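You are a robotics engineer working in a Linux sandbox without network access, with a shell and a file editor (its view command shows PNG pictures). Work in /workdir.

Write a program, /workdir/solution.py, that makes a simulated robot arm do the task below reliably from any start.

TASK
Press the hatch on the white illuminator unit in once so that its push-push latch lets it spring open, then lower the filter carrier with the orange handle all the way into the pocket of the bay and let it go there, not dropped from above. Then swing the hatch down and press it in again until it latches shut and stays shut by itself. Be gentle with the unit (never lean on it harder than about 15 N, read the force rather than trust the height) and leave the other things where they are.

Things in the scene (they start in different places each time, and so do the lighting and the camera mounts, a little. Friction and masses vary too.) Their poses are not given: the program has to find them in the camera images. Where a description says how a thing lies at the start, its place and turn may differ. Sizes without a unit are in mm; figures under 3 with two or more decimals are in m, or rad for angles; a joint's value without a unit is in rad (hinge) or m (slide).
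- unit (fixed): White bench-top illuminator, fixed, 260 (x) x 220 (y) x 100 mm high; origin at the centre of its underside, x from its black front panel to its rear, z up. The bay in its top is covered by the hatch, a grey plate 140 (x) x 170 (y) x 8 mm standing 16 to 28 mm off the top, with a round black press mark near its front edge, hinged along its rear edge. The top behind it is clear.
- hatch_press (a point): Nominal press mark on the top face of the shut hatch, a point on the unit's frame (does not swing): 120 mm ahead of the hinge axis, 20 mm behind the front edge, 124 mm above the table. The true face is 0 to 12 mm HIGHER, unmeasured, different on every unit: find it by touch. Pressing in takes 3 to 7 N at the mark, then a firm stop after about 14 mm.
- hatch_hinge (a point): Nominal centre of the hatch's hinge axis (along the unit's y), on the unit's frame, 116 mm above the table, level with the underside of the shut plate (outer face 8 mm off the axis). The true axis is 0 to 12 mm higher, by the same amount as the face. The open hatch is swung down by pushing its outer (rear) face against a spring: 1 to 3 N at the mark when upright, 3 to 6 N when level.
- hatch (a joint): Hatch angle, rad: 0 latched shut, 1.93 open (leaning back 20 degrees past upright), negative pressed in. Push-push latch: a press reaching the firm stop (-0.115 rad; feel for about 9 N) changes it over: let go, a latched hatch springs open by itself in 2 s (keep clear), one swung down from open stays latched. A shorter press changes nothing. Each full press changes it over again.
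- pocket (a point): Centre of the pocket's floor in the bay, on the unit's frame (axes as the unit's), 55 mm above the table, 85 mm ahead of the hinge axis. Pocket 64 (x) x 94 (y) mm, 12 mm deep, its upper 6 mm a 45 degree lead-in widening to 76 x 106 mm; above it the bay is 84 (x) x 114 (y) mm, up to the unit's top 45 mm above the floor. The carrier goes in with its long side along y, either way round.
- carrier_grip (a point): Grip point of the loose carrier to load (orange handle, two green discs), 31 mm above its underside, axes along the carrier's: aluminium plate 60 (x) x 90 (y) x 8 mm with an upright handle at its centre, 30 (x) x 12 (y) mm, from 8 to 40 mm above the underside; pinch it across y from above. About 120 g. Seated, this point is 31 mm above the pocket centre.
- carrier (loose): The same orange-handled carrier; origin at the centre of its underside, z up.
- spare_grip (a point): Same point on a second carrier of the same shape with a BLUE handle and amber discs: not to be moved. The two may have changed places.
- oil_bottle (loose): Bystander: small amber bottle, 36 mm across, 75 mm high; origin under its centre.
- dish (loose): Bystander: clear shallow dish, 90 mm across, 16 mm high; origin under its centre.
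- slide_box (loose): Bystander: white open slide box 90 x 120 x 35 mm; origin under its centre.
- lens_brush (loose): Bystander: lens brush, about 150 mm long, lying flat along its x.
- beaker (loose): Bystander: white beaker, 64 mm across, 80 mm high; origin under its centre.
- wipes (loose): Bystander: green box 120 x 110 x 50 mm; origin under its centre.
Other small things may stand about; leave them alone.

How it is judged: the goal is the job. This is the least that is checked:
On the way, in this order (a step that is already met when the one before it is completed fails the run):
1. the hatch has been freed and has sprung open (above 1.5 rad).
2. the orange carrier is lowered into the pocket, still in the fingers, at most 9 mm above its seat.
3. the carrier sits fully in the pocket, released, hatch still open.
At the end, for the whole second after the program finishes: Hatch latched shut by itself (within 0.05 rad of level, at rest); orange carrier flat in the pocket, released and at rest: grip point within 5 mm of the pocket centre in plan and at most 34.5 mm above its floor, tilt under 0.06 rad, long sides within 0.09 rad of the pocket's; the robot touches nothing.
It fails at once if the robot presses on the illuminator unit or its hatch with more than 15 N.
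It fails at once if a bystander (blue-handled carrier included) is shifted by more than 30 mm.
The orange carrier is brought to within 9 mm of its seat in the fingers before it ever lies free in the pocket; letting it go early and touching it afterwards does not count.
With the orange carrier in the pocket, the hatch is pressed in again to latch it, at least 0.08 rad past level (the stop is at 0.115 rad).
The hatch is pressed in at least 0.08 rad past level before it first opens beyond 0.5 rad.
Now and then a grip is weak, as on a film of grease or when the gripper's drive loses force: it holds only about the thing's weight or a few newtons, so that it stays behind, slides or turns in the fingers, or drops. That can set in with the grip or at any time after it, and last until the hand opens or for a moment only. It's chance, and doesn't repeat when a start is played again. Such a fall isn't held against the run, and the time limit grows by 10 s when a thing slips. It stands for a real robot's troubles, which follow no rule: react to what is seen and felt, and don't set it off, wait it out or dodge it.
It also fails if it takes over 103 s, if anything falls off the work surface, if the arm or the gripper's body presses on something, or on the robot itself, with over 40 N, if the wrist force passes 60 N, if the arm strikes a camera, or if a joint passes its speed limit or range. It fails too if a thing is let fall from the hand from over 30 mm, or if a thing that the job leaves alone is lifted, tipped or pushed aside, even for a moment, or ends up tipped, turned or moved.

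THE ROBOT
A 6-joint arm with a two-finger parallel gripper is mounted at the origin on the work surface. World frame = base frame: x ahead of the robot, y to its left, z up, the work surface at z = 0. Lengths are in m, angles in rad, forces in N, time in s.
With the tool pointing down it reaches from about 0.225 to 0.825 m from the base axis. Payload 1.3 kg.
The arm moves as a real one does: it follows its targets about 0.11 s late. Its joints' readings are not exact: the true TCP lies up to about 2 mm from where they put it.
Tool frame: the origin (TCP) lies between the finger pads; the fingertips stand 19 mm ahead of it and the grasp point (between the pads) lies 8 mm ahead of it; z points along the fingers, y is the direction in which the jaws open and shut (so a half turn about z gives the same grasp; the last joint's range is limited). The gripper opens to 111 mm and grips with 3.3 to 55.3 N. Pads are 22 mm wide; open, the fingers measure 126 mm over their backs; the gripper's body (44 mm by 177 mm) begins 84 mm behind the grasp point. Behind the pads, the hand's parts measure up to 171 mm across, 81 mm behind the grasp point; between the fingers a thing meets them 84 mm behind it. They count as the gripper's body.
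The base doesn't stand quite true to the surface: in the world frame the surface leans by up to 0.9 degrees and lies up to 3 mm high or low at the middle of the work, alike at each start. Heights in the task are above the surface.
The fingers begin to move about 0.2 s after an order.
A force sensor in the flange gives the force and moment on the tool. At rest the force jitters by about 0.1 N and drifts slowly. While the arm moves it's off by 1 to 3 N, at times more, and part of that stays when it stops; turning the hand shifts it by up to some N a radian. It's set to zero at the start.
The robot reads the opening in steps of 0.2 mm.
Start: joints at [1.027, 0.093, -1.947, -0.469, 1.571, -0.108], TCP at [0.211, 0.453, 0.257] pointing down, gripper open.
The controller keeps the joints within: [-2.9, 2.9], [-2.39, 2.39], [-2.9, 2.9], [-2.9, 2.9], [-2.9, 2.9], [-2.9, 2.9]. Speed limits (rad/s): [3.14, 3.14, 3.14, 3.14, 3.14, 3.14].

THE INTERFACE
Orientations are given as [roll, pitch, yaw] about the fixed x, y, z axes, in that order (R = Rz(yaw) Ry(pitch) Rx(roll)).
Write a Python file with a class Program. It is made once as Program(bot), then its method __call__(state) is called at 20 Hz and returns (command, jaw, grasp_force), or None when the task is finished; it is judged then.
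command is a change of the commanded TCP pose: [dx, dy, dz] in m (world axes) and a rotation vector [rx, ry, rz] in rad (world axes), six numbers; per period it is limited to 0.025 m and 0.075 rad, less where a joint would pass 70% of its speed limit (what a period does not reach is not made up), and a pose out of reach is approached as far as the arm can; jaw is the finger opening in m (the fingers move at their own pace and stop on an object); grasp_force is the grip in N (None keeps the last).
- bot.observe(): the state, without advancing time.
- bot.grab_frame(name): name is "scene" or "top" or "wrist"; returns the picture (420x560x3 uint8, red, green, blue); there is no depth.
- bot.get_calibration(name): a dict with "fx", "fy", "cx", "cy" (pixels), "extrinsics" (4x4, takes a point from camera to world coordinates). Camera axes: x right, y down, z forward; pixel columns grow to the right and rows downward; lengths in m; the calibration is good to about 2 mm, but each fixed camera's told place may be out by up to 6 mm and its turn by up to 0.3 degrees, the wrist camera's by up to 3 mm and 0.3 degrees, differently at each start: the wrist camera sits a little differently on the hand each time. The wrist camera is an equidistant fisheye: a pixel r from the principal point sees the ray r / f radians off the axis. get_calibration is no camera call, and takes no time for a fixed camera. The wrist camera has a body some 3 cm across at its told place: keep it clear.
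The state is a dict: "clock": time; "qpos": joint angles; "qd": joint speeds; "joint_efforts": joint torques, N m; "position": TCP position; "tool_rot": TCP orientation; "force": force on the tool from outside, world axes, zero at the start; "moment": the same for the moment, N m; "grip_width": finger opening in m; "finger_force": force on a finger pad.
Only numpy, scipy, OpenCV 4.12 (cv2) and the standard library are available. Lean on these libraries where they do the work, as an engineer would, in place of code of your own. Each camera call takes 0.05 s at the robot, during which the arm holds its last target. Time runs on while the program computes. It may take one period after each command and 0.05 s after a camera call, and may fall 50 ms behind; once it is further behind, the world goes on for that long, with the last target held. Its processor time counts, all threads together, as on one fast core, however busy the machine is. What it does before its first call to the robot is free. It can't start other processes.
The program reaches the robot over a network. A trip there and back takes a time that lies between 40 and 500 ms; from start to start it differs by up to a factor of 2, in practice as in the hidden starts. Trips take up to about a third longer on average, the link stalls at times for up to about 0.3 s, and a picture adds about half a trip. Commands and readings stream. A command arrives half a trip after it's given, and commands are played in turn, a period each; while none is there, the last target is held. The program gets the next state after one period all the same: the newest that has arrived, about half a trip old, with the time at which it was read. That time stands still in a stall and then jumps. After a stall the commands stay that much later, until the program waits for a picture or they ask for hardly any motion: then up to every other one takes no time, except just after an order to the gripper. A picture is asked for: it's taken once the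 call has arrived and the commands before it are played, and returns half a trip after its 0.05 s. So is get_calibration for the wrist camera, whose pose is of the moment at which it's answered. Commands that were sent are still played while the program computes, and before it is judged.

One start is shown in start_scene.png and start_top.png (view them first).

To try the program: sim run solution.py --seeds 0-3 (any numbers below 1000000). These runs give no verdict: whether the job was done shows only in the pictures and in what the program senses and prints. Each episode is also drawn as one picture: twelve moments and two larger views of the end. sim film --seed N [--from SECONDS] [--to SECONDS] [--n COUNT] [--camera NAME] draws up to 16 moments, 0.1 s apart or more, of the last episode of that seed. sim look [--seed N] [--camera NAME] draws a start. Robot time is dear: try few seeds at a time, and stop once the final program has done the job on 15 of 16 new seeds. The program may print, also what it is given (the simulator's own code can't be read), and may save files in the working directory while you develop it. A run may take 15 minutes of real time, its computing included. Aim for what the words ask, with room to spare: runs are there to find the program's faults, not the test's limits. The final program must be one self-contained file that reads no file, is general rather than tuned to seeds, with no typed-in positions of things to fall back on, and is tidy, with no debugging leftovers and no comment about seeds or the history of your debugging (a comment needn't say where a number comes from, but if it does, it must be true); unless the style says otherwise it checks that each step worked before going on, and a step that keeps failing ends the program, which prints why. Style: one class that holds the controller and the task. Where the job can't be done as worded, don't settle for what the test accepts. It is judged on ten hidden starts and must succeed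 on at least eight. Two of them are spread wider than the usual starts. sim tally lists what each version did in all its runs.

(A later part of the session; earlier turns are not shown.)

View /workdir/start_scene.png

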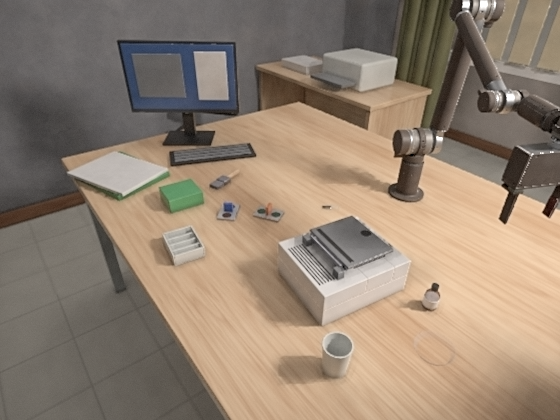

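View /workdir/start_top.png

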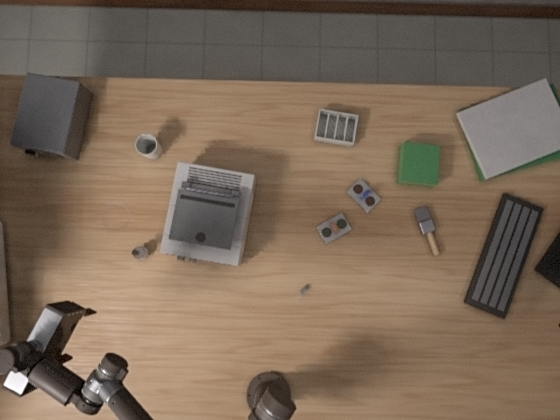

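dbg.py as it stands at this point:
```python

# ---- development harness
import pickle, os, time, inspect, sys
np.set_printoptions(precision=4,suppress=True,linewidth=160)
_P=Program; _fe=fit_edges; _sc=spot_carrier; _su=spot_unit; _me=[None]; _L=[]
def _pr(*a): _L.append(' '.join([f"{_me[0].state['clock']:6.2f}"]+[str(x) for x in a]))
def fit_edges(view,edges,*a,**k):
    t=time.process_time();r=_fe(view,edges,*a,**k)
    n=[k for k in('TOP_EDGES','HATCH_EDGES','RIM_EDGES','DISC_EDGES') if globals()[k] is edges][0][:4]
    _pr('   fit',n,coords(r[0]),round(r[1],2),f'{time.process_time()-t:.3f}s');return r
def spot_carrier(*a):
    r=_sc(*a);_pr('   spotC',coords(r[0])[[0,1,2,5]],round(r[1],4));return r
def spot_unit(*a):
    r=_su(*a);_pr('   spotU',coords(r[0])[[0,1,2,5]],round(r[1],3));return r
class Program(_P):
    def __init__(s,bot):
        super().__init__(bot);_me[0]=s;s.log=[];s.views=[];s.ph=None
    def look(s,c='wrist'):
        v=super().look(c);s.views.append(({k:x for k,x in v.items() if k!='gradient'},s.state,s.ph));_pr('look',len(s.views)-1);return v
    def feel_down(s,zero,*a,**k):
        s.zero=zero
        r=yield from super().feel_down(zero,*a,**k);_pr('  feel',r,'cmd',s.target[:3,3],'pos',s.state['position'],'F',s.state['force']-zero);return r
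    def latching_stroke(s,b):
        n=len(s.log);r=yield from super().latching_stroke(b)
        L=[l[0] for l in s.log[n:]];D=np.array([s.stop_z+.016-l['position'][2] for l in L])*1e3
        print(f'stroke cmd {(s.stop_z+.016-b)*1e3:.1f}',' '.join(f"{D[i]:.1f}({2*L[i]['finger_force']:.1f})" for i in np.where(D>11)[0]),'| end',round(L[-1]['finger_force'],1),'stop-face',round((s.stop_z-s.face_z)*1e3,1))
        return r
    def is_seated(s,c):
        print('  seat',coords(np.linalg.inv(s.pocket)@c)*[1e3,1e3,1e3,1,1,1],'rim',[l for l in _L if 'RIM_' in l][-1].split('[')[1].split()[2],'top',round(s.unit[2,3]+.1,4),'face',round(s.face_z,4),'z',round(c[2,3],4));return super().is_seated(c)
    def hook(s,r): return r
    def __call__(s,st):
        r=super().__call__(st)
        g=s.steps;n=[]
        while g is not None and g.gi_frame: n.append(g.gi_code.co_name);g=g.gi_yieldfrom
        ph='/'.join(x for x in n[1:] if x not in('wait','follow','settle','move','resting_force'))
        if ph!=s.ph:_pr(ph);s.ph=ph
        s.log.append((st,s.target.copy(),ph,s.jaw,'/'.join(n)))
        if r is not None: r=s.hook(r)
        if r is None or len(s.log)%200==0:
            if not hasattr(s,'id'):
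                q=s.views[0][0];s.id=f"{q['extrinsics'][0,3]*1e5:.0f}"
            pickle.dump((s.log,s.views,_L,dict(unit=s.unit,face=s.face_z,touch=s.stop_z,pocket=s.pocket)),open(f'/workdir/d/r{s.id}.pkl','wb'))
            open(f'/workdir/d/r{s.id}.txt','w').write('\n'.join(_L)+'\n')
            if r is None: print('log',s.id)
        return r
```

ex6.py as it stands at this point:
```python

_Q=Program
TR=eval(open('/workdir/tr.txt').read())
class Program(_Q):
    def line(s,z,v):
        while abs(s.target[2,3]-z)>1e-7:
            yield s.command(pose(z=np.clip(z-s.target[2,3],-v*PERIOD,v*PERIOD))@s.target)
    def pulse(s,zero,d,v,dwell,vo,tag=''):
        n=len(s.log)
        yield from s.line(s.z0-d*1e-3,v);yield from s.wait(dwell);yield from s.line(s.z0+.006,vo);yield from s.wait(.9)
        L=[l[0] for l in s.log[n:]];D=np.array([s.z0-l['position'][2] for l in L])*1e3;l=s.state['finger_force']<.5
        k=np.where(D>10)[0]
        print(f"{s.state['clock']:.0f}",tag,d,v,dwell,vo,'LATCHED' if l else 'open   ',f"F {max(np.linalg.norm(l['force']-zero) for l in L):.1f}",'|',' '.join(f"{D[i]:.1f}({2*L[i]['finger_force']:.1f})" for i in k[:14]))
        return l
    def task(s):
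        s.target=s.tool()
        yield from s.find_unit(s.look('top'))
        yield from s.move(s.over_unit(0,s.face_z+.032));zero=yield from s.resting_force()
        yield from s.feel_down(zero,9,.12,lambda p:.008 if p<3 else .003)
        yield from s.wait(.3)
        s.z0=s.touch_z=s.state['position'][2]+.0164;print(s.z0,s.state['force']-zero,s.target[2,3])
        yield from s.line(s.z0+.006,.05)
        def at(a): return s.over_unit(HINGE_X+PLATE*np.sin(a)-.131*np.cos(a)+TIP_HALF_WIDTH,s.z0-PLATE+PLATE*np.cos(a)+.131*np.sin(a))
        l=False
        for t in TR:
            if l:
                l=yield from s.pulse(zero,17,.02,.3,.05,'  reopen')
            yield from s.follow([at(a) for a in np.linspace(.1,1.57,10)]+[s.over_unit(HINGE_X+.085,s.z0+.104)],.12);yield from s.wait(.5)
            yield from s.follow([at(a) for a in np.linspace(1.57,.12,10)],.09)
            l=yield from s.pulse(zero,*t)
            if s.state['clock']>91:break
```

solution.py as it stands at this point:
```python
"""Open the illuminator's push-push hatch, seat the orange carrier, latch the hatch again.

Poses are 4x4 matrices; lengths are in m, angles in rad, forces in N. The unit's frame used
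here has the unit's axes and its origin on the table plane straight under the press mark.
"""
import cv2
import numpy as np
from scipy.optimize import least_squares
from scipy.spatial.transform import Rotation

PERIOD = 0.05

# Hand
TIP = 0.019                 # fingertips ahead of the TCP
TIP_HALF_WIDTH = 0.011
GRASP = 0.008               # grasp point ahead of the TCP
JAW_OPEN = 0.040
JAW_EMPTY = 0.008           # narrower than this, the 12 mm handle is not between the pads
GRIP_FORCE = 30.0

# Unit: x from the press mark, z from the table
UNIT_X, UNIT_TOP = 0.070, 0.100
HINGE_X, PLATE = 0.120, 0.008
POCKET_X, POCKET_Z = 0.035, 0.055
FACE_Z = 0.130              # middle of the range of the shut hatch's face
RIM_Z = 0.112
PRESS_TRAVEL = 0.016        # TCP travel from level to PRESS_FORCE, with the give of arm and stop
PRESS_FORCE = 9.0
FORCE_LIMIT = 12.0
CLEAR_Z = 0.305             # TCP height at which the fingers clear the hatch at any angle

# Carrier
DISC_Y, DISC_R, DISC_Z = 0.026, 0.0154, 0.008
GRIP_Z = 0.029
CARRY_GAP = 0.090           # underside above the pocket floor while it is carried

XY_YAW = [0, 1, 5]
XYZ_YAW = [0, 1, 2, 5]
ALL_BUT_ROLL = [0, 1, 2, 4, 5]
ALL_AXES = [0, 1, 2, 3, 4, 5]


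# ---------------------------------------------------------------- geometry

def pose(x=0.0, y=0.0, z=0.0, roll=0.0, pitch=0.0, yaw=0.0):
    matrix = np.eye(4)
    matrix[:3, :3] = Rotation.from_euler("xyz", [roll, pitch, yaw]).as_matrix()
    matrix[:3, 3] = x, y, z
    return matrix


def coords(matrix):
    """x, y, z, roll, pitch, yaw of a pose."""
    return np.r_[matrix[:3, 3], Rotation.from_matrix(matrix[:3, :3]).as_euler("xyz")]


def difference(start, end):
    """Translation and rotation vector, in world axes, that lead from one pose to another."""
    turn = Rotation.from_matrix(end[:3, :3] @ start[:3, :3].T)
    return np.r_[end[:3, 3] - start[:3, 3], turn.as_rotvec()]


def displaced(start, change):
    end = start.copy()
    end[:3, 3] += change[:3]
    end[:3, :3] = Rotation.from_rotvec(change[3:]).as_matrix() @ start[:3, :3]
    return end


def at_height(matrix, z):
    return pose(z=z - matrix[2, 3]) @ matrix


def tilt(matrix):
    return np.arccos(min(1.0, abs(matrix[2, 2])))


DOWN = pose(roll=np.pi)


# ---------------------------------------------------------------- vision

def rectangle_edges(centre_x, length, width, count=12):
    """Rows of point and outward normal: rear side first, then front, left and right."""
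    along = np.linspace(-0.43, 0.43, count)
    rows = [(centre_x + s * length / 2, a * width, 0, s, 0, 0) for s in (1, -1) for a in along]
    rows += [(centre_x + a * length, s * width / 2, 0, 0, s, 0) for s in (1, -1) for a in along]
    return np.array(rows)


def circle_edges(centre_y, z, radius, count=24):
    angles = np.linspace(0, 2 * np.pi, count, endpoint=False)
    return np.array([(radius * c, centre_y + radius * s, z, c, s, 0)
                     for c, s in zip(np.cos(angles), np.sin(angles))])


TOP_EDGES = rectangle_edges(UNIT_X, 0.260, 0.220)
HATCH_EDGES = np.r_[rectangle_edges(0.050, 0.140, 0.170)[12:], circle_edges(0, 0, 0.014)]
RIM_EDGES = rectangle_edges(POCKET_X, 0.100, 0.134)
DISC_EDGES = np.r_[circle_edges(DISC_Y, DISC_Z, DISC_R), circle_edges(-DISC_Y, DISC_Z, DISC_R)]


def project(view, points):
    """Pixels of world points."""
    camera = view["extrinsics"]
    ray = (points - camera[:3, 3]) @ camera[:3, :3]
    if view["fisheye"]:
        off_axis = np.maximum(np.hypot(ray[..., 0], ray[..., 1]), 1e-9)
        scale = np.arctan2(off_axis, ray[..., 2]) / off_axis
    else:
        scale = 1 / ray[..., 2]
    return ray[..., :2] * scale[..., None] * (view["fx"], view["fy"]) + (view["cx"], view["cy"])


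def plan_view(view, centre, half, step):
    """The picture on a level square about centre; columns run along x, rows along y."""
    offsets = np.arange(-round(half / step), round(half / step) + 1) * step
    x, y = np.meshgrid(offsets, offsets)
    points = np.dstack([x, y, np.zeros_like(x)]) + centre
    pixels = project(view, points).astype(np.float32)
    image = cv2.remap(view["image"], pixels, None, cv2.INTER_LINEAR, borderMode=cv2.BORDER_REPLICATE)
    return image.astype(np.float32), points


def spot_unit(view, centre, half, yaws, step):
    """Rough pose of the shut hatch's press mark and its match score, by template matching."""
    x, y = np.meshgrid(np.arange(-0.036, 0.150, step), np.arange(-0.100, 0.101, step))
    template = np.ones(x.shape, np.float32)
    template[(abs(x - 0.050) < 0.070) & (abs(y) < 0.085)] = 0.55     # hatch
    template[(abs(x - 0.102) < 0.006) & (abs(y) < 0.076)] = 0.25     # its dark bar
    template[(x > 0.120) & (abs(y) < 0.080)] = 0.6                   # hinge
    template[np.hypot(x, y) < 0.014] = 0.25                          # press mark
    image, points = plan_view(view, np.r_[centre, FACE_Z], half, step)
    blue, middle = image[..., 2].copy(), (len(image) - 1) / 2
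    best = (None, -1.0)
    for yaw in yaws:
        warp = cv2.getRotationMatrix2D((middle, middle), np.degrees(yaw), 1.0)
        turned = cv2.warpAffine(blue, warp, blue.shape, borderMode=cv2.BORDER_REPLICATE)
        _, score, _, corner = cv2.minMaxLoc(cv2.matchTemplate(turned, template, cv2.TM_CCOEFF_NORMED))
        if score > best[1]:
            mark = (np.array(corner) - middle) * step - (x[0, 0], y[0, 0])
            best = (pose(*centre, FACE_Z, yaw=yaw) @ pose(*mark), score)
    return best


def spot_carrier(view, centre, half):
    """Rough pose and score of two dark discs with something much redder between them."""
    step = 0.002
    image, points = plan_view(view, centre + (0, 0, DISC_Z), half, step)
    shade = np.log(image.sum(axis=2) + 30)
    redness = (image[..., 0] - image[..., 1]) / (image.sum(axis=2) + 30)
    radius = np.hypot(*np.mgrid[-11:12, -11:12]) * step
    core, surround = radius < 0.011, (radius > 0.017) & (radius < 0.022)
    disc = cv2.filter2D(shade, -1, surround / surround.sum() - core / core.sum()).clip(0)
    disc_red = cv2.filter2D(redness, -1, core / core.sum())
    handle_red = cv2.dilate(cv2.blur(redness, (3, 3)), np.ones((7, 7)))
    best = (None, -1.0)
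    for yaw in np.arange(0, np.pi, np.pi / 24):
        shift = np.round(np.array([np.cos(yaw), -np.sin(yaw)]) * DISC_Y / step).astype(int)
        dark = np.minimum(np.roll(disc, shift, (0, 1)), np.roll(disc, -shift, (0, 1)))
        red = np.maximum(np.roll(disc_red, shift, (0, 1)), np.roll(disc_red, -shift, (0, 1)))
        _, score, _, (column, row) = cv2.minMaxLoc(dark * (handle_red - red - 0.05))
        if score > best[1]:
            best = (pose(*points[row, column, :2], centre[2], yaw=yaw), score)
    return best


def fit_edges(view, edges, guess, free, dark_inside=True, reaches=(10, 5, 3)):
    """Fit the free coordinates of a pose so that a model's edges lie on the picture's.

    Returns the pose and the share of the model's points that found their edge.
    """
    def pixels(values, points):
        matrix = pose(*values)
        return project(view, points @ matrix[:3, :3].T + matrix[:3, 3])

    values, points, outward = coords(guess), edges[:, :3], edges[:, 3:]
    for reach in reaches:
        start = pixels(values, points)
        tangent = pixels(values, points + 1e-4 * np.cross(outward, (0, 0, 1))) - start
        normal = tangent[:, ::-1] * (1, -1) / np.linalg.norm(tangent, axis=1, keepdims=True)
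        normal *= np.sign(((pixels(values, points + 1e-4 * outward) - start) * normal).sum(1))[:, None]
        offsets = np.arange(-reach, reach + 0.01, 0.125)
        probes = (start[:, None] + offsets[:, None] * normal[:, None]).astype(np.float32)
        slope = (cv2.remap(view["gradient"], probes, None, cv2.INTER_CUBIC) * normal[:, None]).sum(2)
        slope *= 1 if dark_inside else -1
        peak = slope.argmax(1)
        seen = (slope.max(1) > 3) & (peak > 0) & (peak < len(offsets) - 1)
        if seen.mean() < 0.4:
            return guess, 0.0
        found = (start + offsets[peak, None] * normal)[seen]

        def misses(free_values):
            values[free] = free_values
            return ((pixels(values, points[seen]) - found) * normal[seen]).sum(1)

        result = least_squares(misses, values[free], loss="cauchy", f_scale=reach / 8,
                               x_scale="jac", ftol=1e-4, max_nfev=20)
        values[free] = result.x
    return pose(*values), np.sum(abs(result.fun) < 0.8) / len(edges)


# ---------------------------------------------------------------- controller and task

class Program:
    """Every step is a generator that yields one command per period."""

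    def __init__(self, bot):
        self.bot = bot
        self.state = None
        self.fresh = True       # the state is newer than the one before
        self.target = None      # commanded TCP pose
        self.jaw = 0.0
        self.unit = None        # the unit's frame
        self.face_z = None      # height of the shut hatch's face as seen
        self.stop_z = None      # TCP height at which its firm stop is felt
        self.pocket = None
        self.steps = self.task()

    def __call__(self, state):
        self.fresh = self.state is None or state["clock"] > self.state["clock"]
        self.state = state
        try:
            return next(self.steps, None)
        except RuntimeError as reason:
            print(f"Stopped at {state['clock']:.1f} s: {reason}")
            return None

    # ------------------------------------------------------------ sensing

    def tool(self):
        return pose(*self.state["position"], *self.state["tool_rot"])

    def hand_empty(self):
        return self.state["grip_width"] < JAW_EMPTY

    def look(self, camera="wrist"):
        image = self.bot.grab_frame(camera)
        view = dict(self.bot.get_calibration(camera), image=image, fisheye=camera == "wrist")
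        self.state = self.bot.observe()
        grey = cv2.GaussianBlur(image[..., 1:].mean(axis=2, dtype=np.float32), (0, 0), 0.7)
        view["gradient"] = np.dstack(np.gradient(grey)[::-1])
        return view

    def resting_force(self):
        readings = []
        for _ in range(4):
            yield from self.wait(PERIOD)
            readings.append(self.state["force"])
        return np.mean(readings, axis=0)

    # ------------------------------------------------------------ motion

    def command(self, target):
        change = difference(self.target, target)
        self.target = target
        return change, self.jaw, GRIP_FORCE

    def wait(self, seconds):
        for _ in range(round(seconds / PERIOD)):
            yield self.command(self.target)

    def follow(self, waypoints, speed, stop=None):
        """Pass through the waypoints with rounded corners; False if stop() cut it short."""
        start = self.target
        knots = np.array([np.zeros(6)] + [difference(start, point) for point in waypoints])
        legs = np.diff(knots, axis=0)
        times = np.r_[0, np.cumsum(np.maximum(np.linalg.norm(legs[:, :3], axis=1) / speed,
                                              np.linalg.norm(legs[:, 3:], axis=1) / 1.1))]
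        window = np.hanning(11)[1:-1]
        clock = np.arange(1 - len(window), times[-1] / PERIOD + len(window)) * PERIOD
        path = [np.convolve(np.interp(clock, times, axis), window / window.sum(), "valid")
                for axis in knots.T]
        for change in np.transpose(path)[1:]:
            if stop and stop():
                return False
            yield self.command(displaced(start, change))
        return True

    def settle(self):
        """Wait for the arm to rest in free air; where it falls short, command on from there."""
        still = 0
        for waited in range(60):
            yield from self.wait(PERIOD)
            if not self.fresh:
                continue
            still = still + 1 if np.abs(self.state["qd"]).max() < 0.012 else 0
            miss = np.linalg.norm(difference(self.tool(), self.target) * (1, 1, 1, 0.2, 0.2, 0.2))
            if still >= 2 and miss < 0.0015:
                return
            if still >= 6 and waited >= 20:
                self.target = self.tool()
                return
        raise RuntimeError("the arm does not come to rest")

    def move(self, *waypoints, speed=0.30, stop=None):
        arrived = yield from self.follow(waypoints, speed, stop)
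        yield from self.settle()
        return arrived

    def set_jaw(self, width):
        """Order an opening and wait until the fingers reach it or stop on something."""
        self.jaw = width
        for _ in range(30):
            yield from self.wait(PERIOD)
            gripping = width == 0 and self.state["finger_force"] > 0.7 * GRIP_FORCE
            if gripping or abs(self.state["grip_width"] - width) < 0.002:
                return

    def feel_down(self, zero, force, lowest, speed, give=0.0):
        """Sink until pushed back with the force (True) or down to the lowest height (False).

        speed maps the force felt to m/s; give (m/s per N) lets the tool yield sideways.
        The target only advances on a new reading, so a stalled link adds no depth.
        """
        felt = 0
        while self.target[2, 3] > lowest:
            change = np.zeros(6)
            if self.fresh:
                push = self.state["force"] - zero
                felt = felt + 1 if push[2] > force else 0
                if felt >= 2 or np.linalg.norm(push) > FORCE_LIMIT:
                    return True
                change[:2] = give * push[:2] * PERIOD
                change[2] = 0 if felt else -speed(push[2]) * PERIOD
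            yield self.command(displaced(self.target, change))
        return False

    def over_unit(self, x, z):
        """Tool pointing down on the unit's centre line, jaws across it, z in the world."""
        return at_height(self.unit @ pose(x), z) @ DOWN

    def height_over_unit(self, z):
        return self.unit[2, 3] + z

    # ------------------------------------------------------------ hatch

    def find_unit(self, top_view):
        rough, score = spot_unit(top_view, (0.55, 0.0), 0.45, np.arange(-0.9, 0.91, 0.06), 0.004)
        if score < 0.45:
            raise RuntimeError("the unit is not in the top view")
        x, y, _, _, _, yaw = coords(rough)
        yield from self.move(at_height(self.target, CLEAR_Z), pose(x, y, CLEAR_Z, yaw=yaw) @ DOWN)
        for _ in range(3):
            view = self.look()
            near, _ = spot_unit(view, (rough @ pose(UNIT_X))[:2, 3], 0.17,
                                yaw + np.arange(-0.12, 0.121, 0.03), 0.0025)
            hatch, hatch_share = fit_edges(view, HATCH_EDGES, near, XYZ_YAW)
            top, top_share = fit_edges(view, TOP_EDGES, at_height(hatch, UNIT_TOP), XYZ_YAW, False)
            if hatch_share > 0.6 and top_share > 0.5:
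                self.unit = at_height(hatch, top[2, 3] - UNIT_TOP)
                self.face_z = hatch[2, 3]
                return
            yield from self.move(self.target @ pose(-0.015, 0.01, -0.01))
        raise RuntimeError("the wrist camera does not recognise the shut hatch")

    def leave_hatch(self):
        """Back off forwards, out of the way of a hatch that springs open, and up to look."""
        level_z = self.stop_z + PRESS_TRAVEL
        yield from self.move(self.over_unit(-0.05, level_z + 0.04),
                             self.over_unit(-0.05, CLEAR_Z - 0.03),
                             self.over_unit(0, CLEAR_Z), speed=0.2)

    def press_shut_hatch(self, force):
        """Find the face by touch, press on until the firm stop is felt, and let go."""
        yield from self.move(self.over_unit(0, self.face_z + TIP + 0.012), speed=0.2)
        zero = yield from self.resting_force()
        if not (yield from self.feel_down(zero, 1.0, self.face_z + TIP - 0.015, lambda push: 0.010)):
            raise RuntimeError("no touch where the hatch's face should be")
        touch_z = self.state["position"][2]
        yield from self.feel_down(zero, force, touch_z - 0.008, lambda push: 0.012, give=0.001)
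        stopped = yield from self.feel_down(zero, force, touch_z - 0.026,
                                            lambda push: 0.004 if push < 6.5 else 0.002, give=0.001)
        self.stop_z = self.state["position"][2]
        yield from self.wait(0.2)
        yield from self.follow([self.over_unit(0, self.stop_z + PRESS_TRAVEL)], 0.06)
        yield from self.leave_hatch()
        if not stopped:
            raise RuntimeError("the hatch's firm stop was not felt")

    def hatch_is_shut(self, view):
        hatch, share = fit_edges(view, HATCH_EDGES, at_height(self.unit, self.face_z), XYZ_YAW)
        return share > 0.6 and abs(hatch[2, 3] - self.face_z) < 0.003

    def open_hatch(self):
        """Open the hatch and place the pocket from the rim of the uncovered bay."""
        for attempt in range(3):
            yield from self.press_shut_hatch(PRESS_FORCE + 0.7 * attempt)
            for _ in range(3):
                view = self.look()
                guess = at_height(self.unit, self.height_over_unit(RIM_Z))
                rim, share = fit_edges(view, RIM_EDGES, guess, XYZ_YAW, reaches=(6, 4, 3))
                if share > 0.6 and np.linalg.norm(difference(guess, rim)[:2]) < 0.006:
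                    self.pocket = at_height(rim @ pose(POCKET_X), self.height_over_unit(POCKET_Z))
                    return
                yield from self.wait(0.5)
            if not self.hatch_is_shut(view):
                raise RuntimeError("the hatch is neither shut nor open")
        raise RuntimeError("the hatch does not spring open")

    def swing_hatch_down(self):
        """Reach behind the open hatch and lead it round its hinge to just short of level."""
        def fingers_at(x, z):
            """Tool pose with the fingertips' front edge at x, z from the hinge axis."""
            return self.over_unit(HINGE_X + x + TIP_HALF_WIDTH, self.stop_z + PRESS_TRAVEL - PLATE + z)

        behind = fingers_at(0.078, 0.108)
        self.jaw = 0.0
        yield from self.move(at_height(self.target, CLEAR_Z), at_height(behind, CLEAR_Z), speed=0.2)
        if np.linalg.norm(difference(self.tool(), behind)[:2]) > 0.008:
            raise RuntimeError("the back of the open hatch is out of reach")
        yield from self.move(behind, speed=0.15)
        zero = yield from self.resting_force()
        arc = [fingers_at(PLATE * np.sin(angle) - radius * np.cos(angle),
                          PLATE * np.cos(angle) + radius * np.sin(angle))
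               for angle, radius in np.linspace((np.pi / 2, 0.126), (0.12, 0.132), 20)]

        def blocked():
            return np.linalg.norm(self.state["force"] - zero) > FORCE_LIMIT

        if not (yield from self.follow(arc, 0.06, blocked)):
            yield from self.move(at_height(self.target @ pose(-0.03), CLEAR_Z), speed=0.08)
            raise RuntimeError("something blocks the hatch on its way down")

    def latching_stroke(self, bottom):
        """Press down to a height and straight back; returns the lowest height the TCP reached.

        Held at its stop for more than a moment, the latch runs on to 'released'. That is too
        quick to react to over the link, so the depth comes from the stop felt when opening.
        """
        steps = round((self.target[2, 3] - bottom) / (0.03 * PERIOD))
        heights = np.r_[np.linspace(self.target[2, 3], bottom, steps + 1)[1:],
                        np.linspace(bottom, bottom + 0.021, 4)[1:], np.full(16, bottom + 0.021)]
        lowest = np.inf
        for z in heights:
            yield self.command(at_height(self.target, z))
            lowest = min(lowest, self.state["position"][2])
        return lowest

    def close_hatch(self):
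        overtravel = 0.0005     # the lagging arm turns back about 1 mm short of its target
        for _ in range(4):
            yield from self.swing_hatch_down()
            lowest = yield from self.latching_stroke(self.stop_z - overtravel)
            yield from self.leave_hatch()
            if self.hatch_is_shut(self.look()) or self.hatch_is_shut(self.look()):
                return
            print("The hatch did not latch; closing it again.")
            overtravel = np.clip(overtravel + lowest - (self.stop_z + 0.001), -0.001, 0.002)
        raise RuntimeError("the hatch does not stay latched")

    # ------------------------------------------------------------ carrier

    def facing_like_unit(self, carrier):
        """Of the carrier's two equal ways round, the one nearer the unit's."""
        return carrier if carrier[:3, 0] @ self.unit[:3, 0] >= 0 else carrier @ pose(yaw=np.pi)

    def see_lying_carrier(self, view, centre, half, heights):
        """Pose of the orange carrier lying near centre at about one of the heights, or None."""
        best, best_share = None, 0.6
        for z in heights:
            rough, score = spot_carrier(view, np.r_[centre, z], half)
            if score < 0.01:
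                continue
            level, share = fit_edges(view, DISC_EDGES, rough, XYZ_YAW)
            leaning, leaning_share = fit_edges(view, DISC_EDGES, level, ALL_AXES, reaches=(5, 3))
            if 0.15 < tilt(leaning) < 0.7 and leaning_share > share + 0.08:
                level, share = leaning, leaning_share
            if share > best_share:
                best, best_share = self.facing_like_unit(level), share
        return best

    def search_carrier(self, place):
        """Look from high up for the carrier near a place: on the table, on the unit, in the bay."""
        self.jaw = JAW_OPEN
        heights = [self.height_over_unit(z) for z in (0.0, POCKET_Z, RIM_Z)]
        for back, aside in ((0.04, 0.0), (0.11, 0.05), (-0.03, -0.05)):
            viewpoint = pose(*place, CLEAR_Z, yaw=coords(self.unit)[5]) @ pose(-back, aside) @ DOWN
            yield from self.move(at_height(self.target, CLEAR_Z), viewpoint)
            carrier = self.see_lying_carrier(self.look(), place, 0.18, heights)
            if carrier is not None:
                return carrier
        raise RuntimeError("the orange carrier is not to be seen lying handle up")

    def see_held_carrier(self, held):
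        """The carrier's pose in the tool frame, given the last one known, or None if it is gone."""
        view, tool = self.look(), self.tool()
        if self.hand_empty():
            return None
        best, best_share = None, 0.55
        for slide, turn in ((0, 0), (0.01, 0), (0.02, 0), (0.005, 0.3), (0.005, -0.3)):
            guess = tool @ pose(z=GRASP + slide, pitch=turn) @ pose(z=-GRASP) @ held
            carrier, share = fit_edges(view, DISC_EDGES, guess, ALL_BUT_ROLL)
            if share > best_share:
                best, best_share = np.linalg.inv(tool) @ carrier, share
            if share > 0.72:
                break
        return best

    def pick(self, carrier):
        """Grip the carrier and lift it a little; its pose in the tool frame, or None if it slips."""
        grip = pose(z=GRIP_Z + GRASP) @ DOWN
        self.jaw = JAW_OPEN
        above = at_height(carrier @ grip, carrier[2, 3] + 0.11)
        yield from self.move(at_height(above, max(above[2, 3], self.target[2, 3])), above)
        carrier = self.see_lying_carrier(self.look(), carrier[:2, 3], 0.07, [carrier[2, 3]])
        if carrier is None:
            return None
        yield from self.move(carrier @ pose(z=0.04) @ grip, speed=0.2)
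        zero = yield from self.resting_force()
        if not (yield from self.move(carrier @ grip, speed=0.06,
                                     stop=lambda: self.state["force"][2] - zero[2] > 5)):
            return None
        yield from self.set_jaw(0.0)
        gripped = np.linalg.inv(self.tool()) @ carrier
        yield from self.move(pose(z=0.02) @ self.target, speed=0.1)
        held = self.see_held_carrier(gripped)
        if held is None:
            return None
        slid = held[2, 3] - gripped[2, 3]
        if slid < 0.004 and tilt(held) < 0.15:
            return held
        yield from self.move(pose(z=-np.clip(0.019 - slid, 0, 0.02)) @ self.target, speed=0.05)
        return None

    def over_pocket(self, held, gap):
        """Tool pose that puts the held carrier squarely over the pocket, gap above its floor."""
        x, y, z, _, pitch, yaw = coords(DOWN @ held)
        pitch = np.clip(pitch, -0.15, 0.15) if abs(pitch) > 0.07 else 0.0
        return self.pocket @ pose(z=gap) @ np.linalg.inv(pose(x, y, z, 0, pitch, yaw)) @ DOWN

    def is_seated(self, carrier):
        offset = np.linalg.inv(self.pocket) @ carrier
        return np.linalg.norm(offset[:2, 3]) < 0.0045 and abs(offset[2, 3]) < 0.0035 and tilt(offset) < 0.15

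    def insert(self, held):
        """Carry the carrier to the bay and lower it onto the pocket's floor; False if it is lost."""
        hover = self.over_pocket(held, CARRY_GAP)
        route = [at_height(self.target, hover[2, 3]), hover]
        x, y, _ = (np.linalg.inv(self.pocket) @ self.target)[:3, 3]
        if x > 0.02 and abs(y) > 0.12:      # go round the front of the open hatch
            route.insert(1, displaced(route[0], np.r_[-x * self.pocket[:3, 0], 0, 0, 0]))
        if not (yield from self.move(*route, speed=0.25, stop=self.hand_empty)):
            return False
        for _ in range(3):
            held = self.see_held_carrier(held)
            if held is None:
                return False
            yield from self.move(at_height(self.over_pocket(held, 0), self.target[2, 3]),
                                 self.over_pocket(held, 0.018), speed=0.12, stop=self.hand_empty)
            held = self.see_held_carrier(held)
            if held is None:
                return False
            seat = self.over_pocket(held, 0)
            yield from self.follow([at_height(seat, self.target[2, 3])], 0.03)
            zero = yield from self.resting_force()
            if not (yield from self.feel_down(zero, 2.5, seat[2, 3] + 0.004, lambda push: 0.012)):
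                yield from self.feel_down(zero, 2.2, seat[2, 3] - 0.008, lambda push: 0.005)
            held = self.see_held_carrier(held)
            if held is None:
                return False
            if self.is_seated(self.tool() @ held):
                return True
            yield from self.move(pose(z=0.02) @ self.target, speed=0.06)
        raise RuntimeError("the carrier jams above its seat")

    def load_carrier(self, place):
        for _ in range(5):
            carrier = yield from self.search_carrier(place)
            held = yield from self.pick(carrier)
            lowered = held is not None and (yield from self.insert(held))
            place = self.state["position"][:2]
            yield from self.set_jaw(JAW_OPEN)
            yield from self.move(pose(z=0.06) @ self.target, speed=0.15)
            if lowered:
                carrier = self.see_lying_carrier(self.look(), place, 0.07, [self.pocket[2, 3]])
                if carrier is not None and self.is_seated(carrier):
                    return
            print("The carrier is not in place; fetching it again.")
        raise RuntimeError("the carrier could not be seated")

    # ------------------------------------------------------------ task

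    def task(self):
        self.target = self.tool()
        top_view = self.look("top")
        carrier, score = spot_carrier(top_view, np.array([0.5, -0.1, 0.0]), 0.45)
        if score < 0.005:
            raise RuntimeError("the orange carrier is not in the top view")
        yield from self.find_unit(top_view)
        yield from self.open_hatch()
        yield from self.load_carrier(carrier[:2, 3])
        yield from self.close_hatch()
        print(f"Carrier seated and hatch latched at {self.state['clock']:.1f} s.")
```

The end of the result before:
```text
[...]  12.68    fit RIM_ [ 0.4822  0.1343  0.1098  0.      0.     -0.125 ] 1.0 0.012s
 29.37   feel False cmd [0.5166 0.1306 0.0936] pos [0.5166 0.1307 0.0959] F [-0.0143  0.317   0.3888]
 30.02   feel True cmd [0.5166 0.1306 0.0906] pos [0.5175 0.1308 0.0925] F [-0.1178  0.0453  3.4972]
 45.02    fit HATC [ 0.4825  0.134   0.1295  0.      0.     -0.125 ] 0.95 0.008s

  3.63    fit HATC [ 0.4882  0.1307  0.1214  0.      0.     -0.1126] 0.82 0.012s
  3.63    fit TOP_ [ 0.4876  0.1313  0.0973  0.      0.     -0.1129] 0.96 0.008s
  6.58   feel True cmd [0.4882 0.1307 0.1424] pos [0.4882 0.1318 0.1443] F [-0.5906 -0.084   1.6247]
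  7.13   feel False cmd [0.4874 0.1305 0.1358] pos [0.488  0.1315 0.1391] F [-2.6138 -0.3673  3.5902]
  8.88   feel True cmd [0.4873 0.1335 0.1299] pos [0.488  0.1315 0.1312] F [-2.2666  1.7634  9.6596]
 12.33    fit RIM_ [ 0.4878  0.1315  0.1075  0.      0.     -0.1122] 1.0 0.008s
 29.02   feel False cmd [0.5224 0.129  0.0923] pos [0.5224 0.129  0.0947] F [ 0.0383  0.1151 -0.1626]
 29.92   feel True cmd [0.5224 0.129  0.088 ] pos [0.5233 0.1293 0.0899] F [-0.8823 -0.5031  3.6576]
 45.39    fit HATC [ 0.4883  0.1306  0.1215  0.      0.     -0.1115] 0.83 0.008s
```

```bash
cd /workdir; python3 - <<'E'
s=open('solution.py').read()
def R(a,b):
    global s
    assert a in s,a
    s=s.replace(a,b)
R("UNIT_X, UNIT_TOP = 0.070, 0.100\n","")
R("RIM_Z = 0.112","RIM_Z = 0.109               # top of the dark rim round the bay")
R("GRIP_Z = 0.029","GRIP_Z = 0.031")
R("TOP_EDGES = rectangle_edges(UNIT_X, 0.260, 0.220)\n","")
R("XY_YAW = [0, 1, 5]\n","")
R("free, dark_inside=True, reaches","free, reaches")
R("        slope *= 1 if dark_inside else -1\n","")
R("so that a model's edges lie on the picture's.","so that a dark shape's outline lies on the picture's edges.")
R('''(rough @ pose(UNIT_X))[:2, 3], 0.17,''','''(rough @ pose(HINGE_X / 2))[:2, 3], 0.15,''')
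R('''            hatch, hatch_share = fit_edges(view, HATCH_EDGES, near, XYZ_YAW)
            top, top_share = fit_edges(view, TOP_EDGES, at_height(hatch, UNIT_TOP), XYZ_YAW, False)
            if hatch_share > 0.6 and top_share > 0.5:
                self.unit = at_height(hatch, top[2, 3] - UNIT_TOP)
                self.face_z = hatch[2, 3]
                return
''','''            self.mark, share = fit_edges(view, HATCH_EDGES, near, XYZ_YAW)
            if share > 0.6:
                return
''')
R('''        self.unit = None        # the unit's frame
        self.face_z = None      # height of the shut hatch's face as seen
''','''        self.mark = None        # pose of the press mark on the shut hatch
''')
R("height at which its firm stop","height at which the hatch's firm stop")
R("        self.pocket = None\n","        self.pocket = None      # pose of the centre of the pocket's floor\n")
R('''    def height_over_unit(self, z):
        return self.unit[2, 3] + z

''','')
R("at_height(self.unit @ pose(x), z)","at_height(self.mark @ pose(x), z)")
R("jaws across it, z in the world.","jaws across it, x behind the mark.")
R('''        yield from self.move(self.over_unit(0, self.face_z + TIP + 0.012), speed=0.2)
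''','''        expected_z = self.mark[2, 3] + TIP
        yield from self.move(self.over_unit(0, expected_z + 0.014), speed=0.2)
''')
R("self.face_z + TIP - 0.015","expected_z - 0.015")
R("at_height(self.unit, self.face_z), XYZ_YAW)","self.mark, XYZ_YAW)")
R("abs(hatch[2, 3] - self.face_z)","abs(hatch[2, 3] - self.mark[2, 3])")
R("at_height(self.unit, self.height_over_unit(RIM_Z))","at_height(self.mark, RIM_Z)")
R("reaches=(6, 4, 3)","reaches=(7, 4, 3)")
R("at_height(rim @ pose(POCKET_X), self.height_over_unit(POCKET_Z))","rim @ pose(POCKET_X, 0, POCKET_Z - RIM_Z)")
R("[self.height_over_unit(z) for z in (0.0, POCKET_Z, RIM_Z)]","self.pocket[2, 3] - POCKET_Z + np.array([0.0, POCKET_Z, RIM_Z])")
s=s.replace("self.unit[","self.mark[").replace("coords(self.unit)","coords(self.mark)")
R("abs(offset[2, 3]) < 0.0035","abs(offset[2, 3]) < 0.0025")
R("self.over_pocket(held, 0.018)","self.over_pocket(held, ENTRY_GAP)")
R("while it is carried\n","while it is carried\nENTRY_GAP = 0.030           # from here down by feel: empty fingers would meet a dropped carrier's handle\n")
R("        while self.target[2, 3] > lowest:\n","        while self.target[2, 3] > lowest and not (stop and stop()):\n")
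R("speed, give=0.0):","speed, give=0.0, stop=None):")
R('''            if not (yield from self.feel_down(zero, 2.5, seat[2, 3] + 0.004, lambda push: 0.012)):
                yield from self.feel_down(zero, 2.2, seat[2, 3] - 0.008, lambda push: 0.005)
''','''            for gap, speed in ((0.003, 0.012), (-0.008, 0.005)):
                if (yield from self.feel_down(zero, 2.2, seat[2, 3] + gap, lambda push: speed,
                                              stop=self.hand_empty)):
                    break
''')
R('''The unit's frame used
here has the unit's axes and its origin on the table plane straight under the press mark.''','''Poses on the unit have the
unit's axes; its dimensions along x are counted from the press mark.''')
open('solution.py','w').write(s)
d=open('dbg.py').read().replace("'TOP_EDGES',","").replace("unit=s.unit,face=s.face_z","unit=s.mark,face=0").replace("s.stop_z-s.face_z","s.stop_z-s.mark[2,3]")
d=d.replace(""",'rim',[l for l in _L if 'RIM_' in l][-1].split('[')[1].split()[2],'top',round(s.unit[2,3]+.1,4),'face',round(s.face_z,4),'z',round(c[2,3],4)""","")
open('dbg.py','w').write(d)
E
cat > ex7.py <<'E'

_Q=Program
class Program(_Q):
    drops=eval(open('/workdir/tr.txt').read());k=0
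    def hook(s,r):
        if s.k>0: s.k-=1;return (r[0],.018,r[2])
        if s.drops and 'insert' in s.ph:
            o=np.linalg.inv(s.pocket)@s.target;d,z=s.drops[0]
            if np.hypot(*o[:2,3])<d and (o[2,3]<z if z else o[2,3]>.11):
                s.drops=s.drops[1:];s.k=3;print('DROP',s.state['clock'],o[:3,3]);return (r[0],.018,r[2])
        return r
    def pick(s,c):
        print(' pick',round(s.state['clock'],1),coords(np.linalg.inv(s.pocket)@c));r=yield from super().pick(c);return r
    def close_hatch(s): yield from s.wait(.1)
E
echo "[(.25,0),(.05,0),(.01,.11)]" > tr.txt
cat solution.py dbg.py ex7.py > dev.py; sim run dev.py --seeds 6-7
```

```text
seed 6: ran (86.65 s, 0.43 s of it while the program computed)
  peaks (forces smoothed over 0.04 s; joint_speed as a share of its limit): {'wrist_N': 9.52, 'joint_speed': 0.36}
  printed:
     pick 16.0 [ 0.0397 -0.3609 -0.0619  0.      0.     -0.4532]
    DROP 24.7083 [-0.     -0.2419  0.1287]
    The carrier is not in place; fetching it again.
     pick 30.1 [-0.0022 -0.1994 -0.0619  0.      0.     -0.199 ]
    The carrier is not in place; fetching it again.
     pick 42.8 [-0.0043 -0.199  -0.0615  0.      0.     -0.1976]
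    DROP 50.9333 [-0.0015 -0.0384  0.128 ]
    The carrier is not in place; fetching it again.
     pick 55.7 [-0.0005 -0.0015 -0.0023  0.      0.     -0.0105]
    DROP 62.4833 [-0.0003 -0.0019  0.0581]
    The carrier is not in place; fetching it again.
     pick 67.0 [-0.0008  0.002  -0.0026  0.      0.      0.001 ]
      seat [ 1.5178  0.8521  0.0497  0.0017 -0.0037  0.0053]
      seat [ 1.3031  1.1251 -0.2855  0.      0.      0.0025]
    Carrier seated and hatch latched at 85.2 s.
    log 41264
seed 7: ran (71.63 s, 0.38 s of it while the program computed)
  peaks (forces smoothed over 0.04 s; joint_speed as a share of its limit): {'wrist_N': 9.03, 'joint_speed': 0.32}
  printed:
     pick 15.6 [-0.0435 -0.2807 -0.0609  0.      0.     -0.1595]
    DROP 23.2167 [-0.0374 -0.245   0.128 ]
    The carrier is not in place; fetching it again.
     pick 29.7 [-0.0282 -0.1923 -0.0609  0.      0.     -0.0272]
    DROP 38.2083 [-0.0062 -0.0433  0.1284]
    The carrier is not in place; fetching it again.
     pick 43.7 [-0.0023  0.0003 -0.0024  0.      0.     -0.0007]
    DROP 49.9333 [-0.0015  0.      0.0586]
    The carrier is not in place; fetching it again.
     pick 54.3 [ 0.0016  0.0012 -0.0027  0.      0.      0.0021]
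      seat [ 1.9155  0.0858  0.5353  0.0016 -0.0104  0.0063]
      seat [1.7418 0.1356 0.3334 0.     0.     0.0041]
    Carrier seated and hatch latched at 70.2 s.
    log 37233
seed 6 drawn, picture: /workdir/pics/film_20_6.png
seed 7 drawn, picture: /workdir/pics/film_20_7.png
2 run
```

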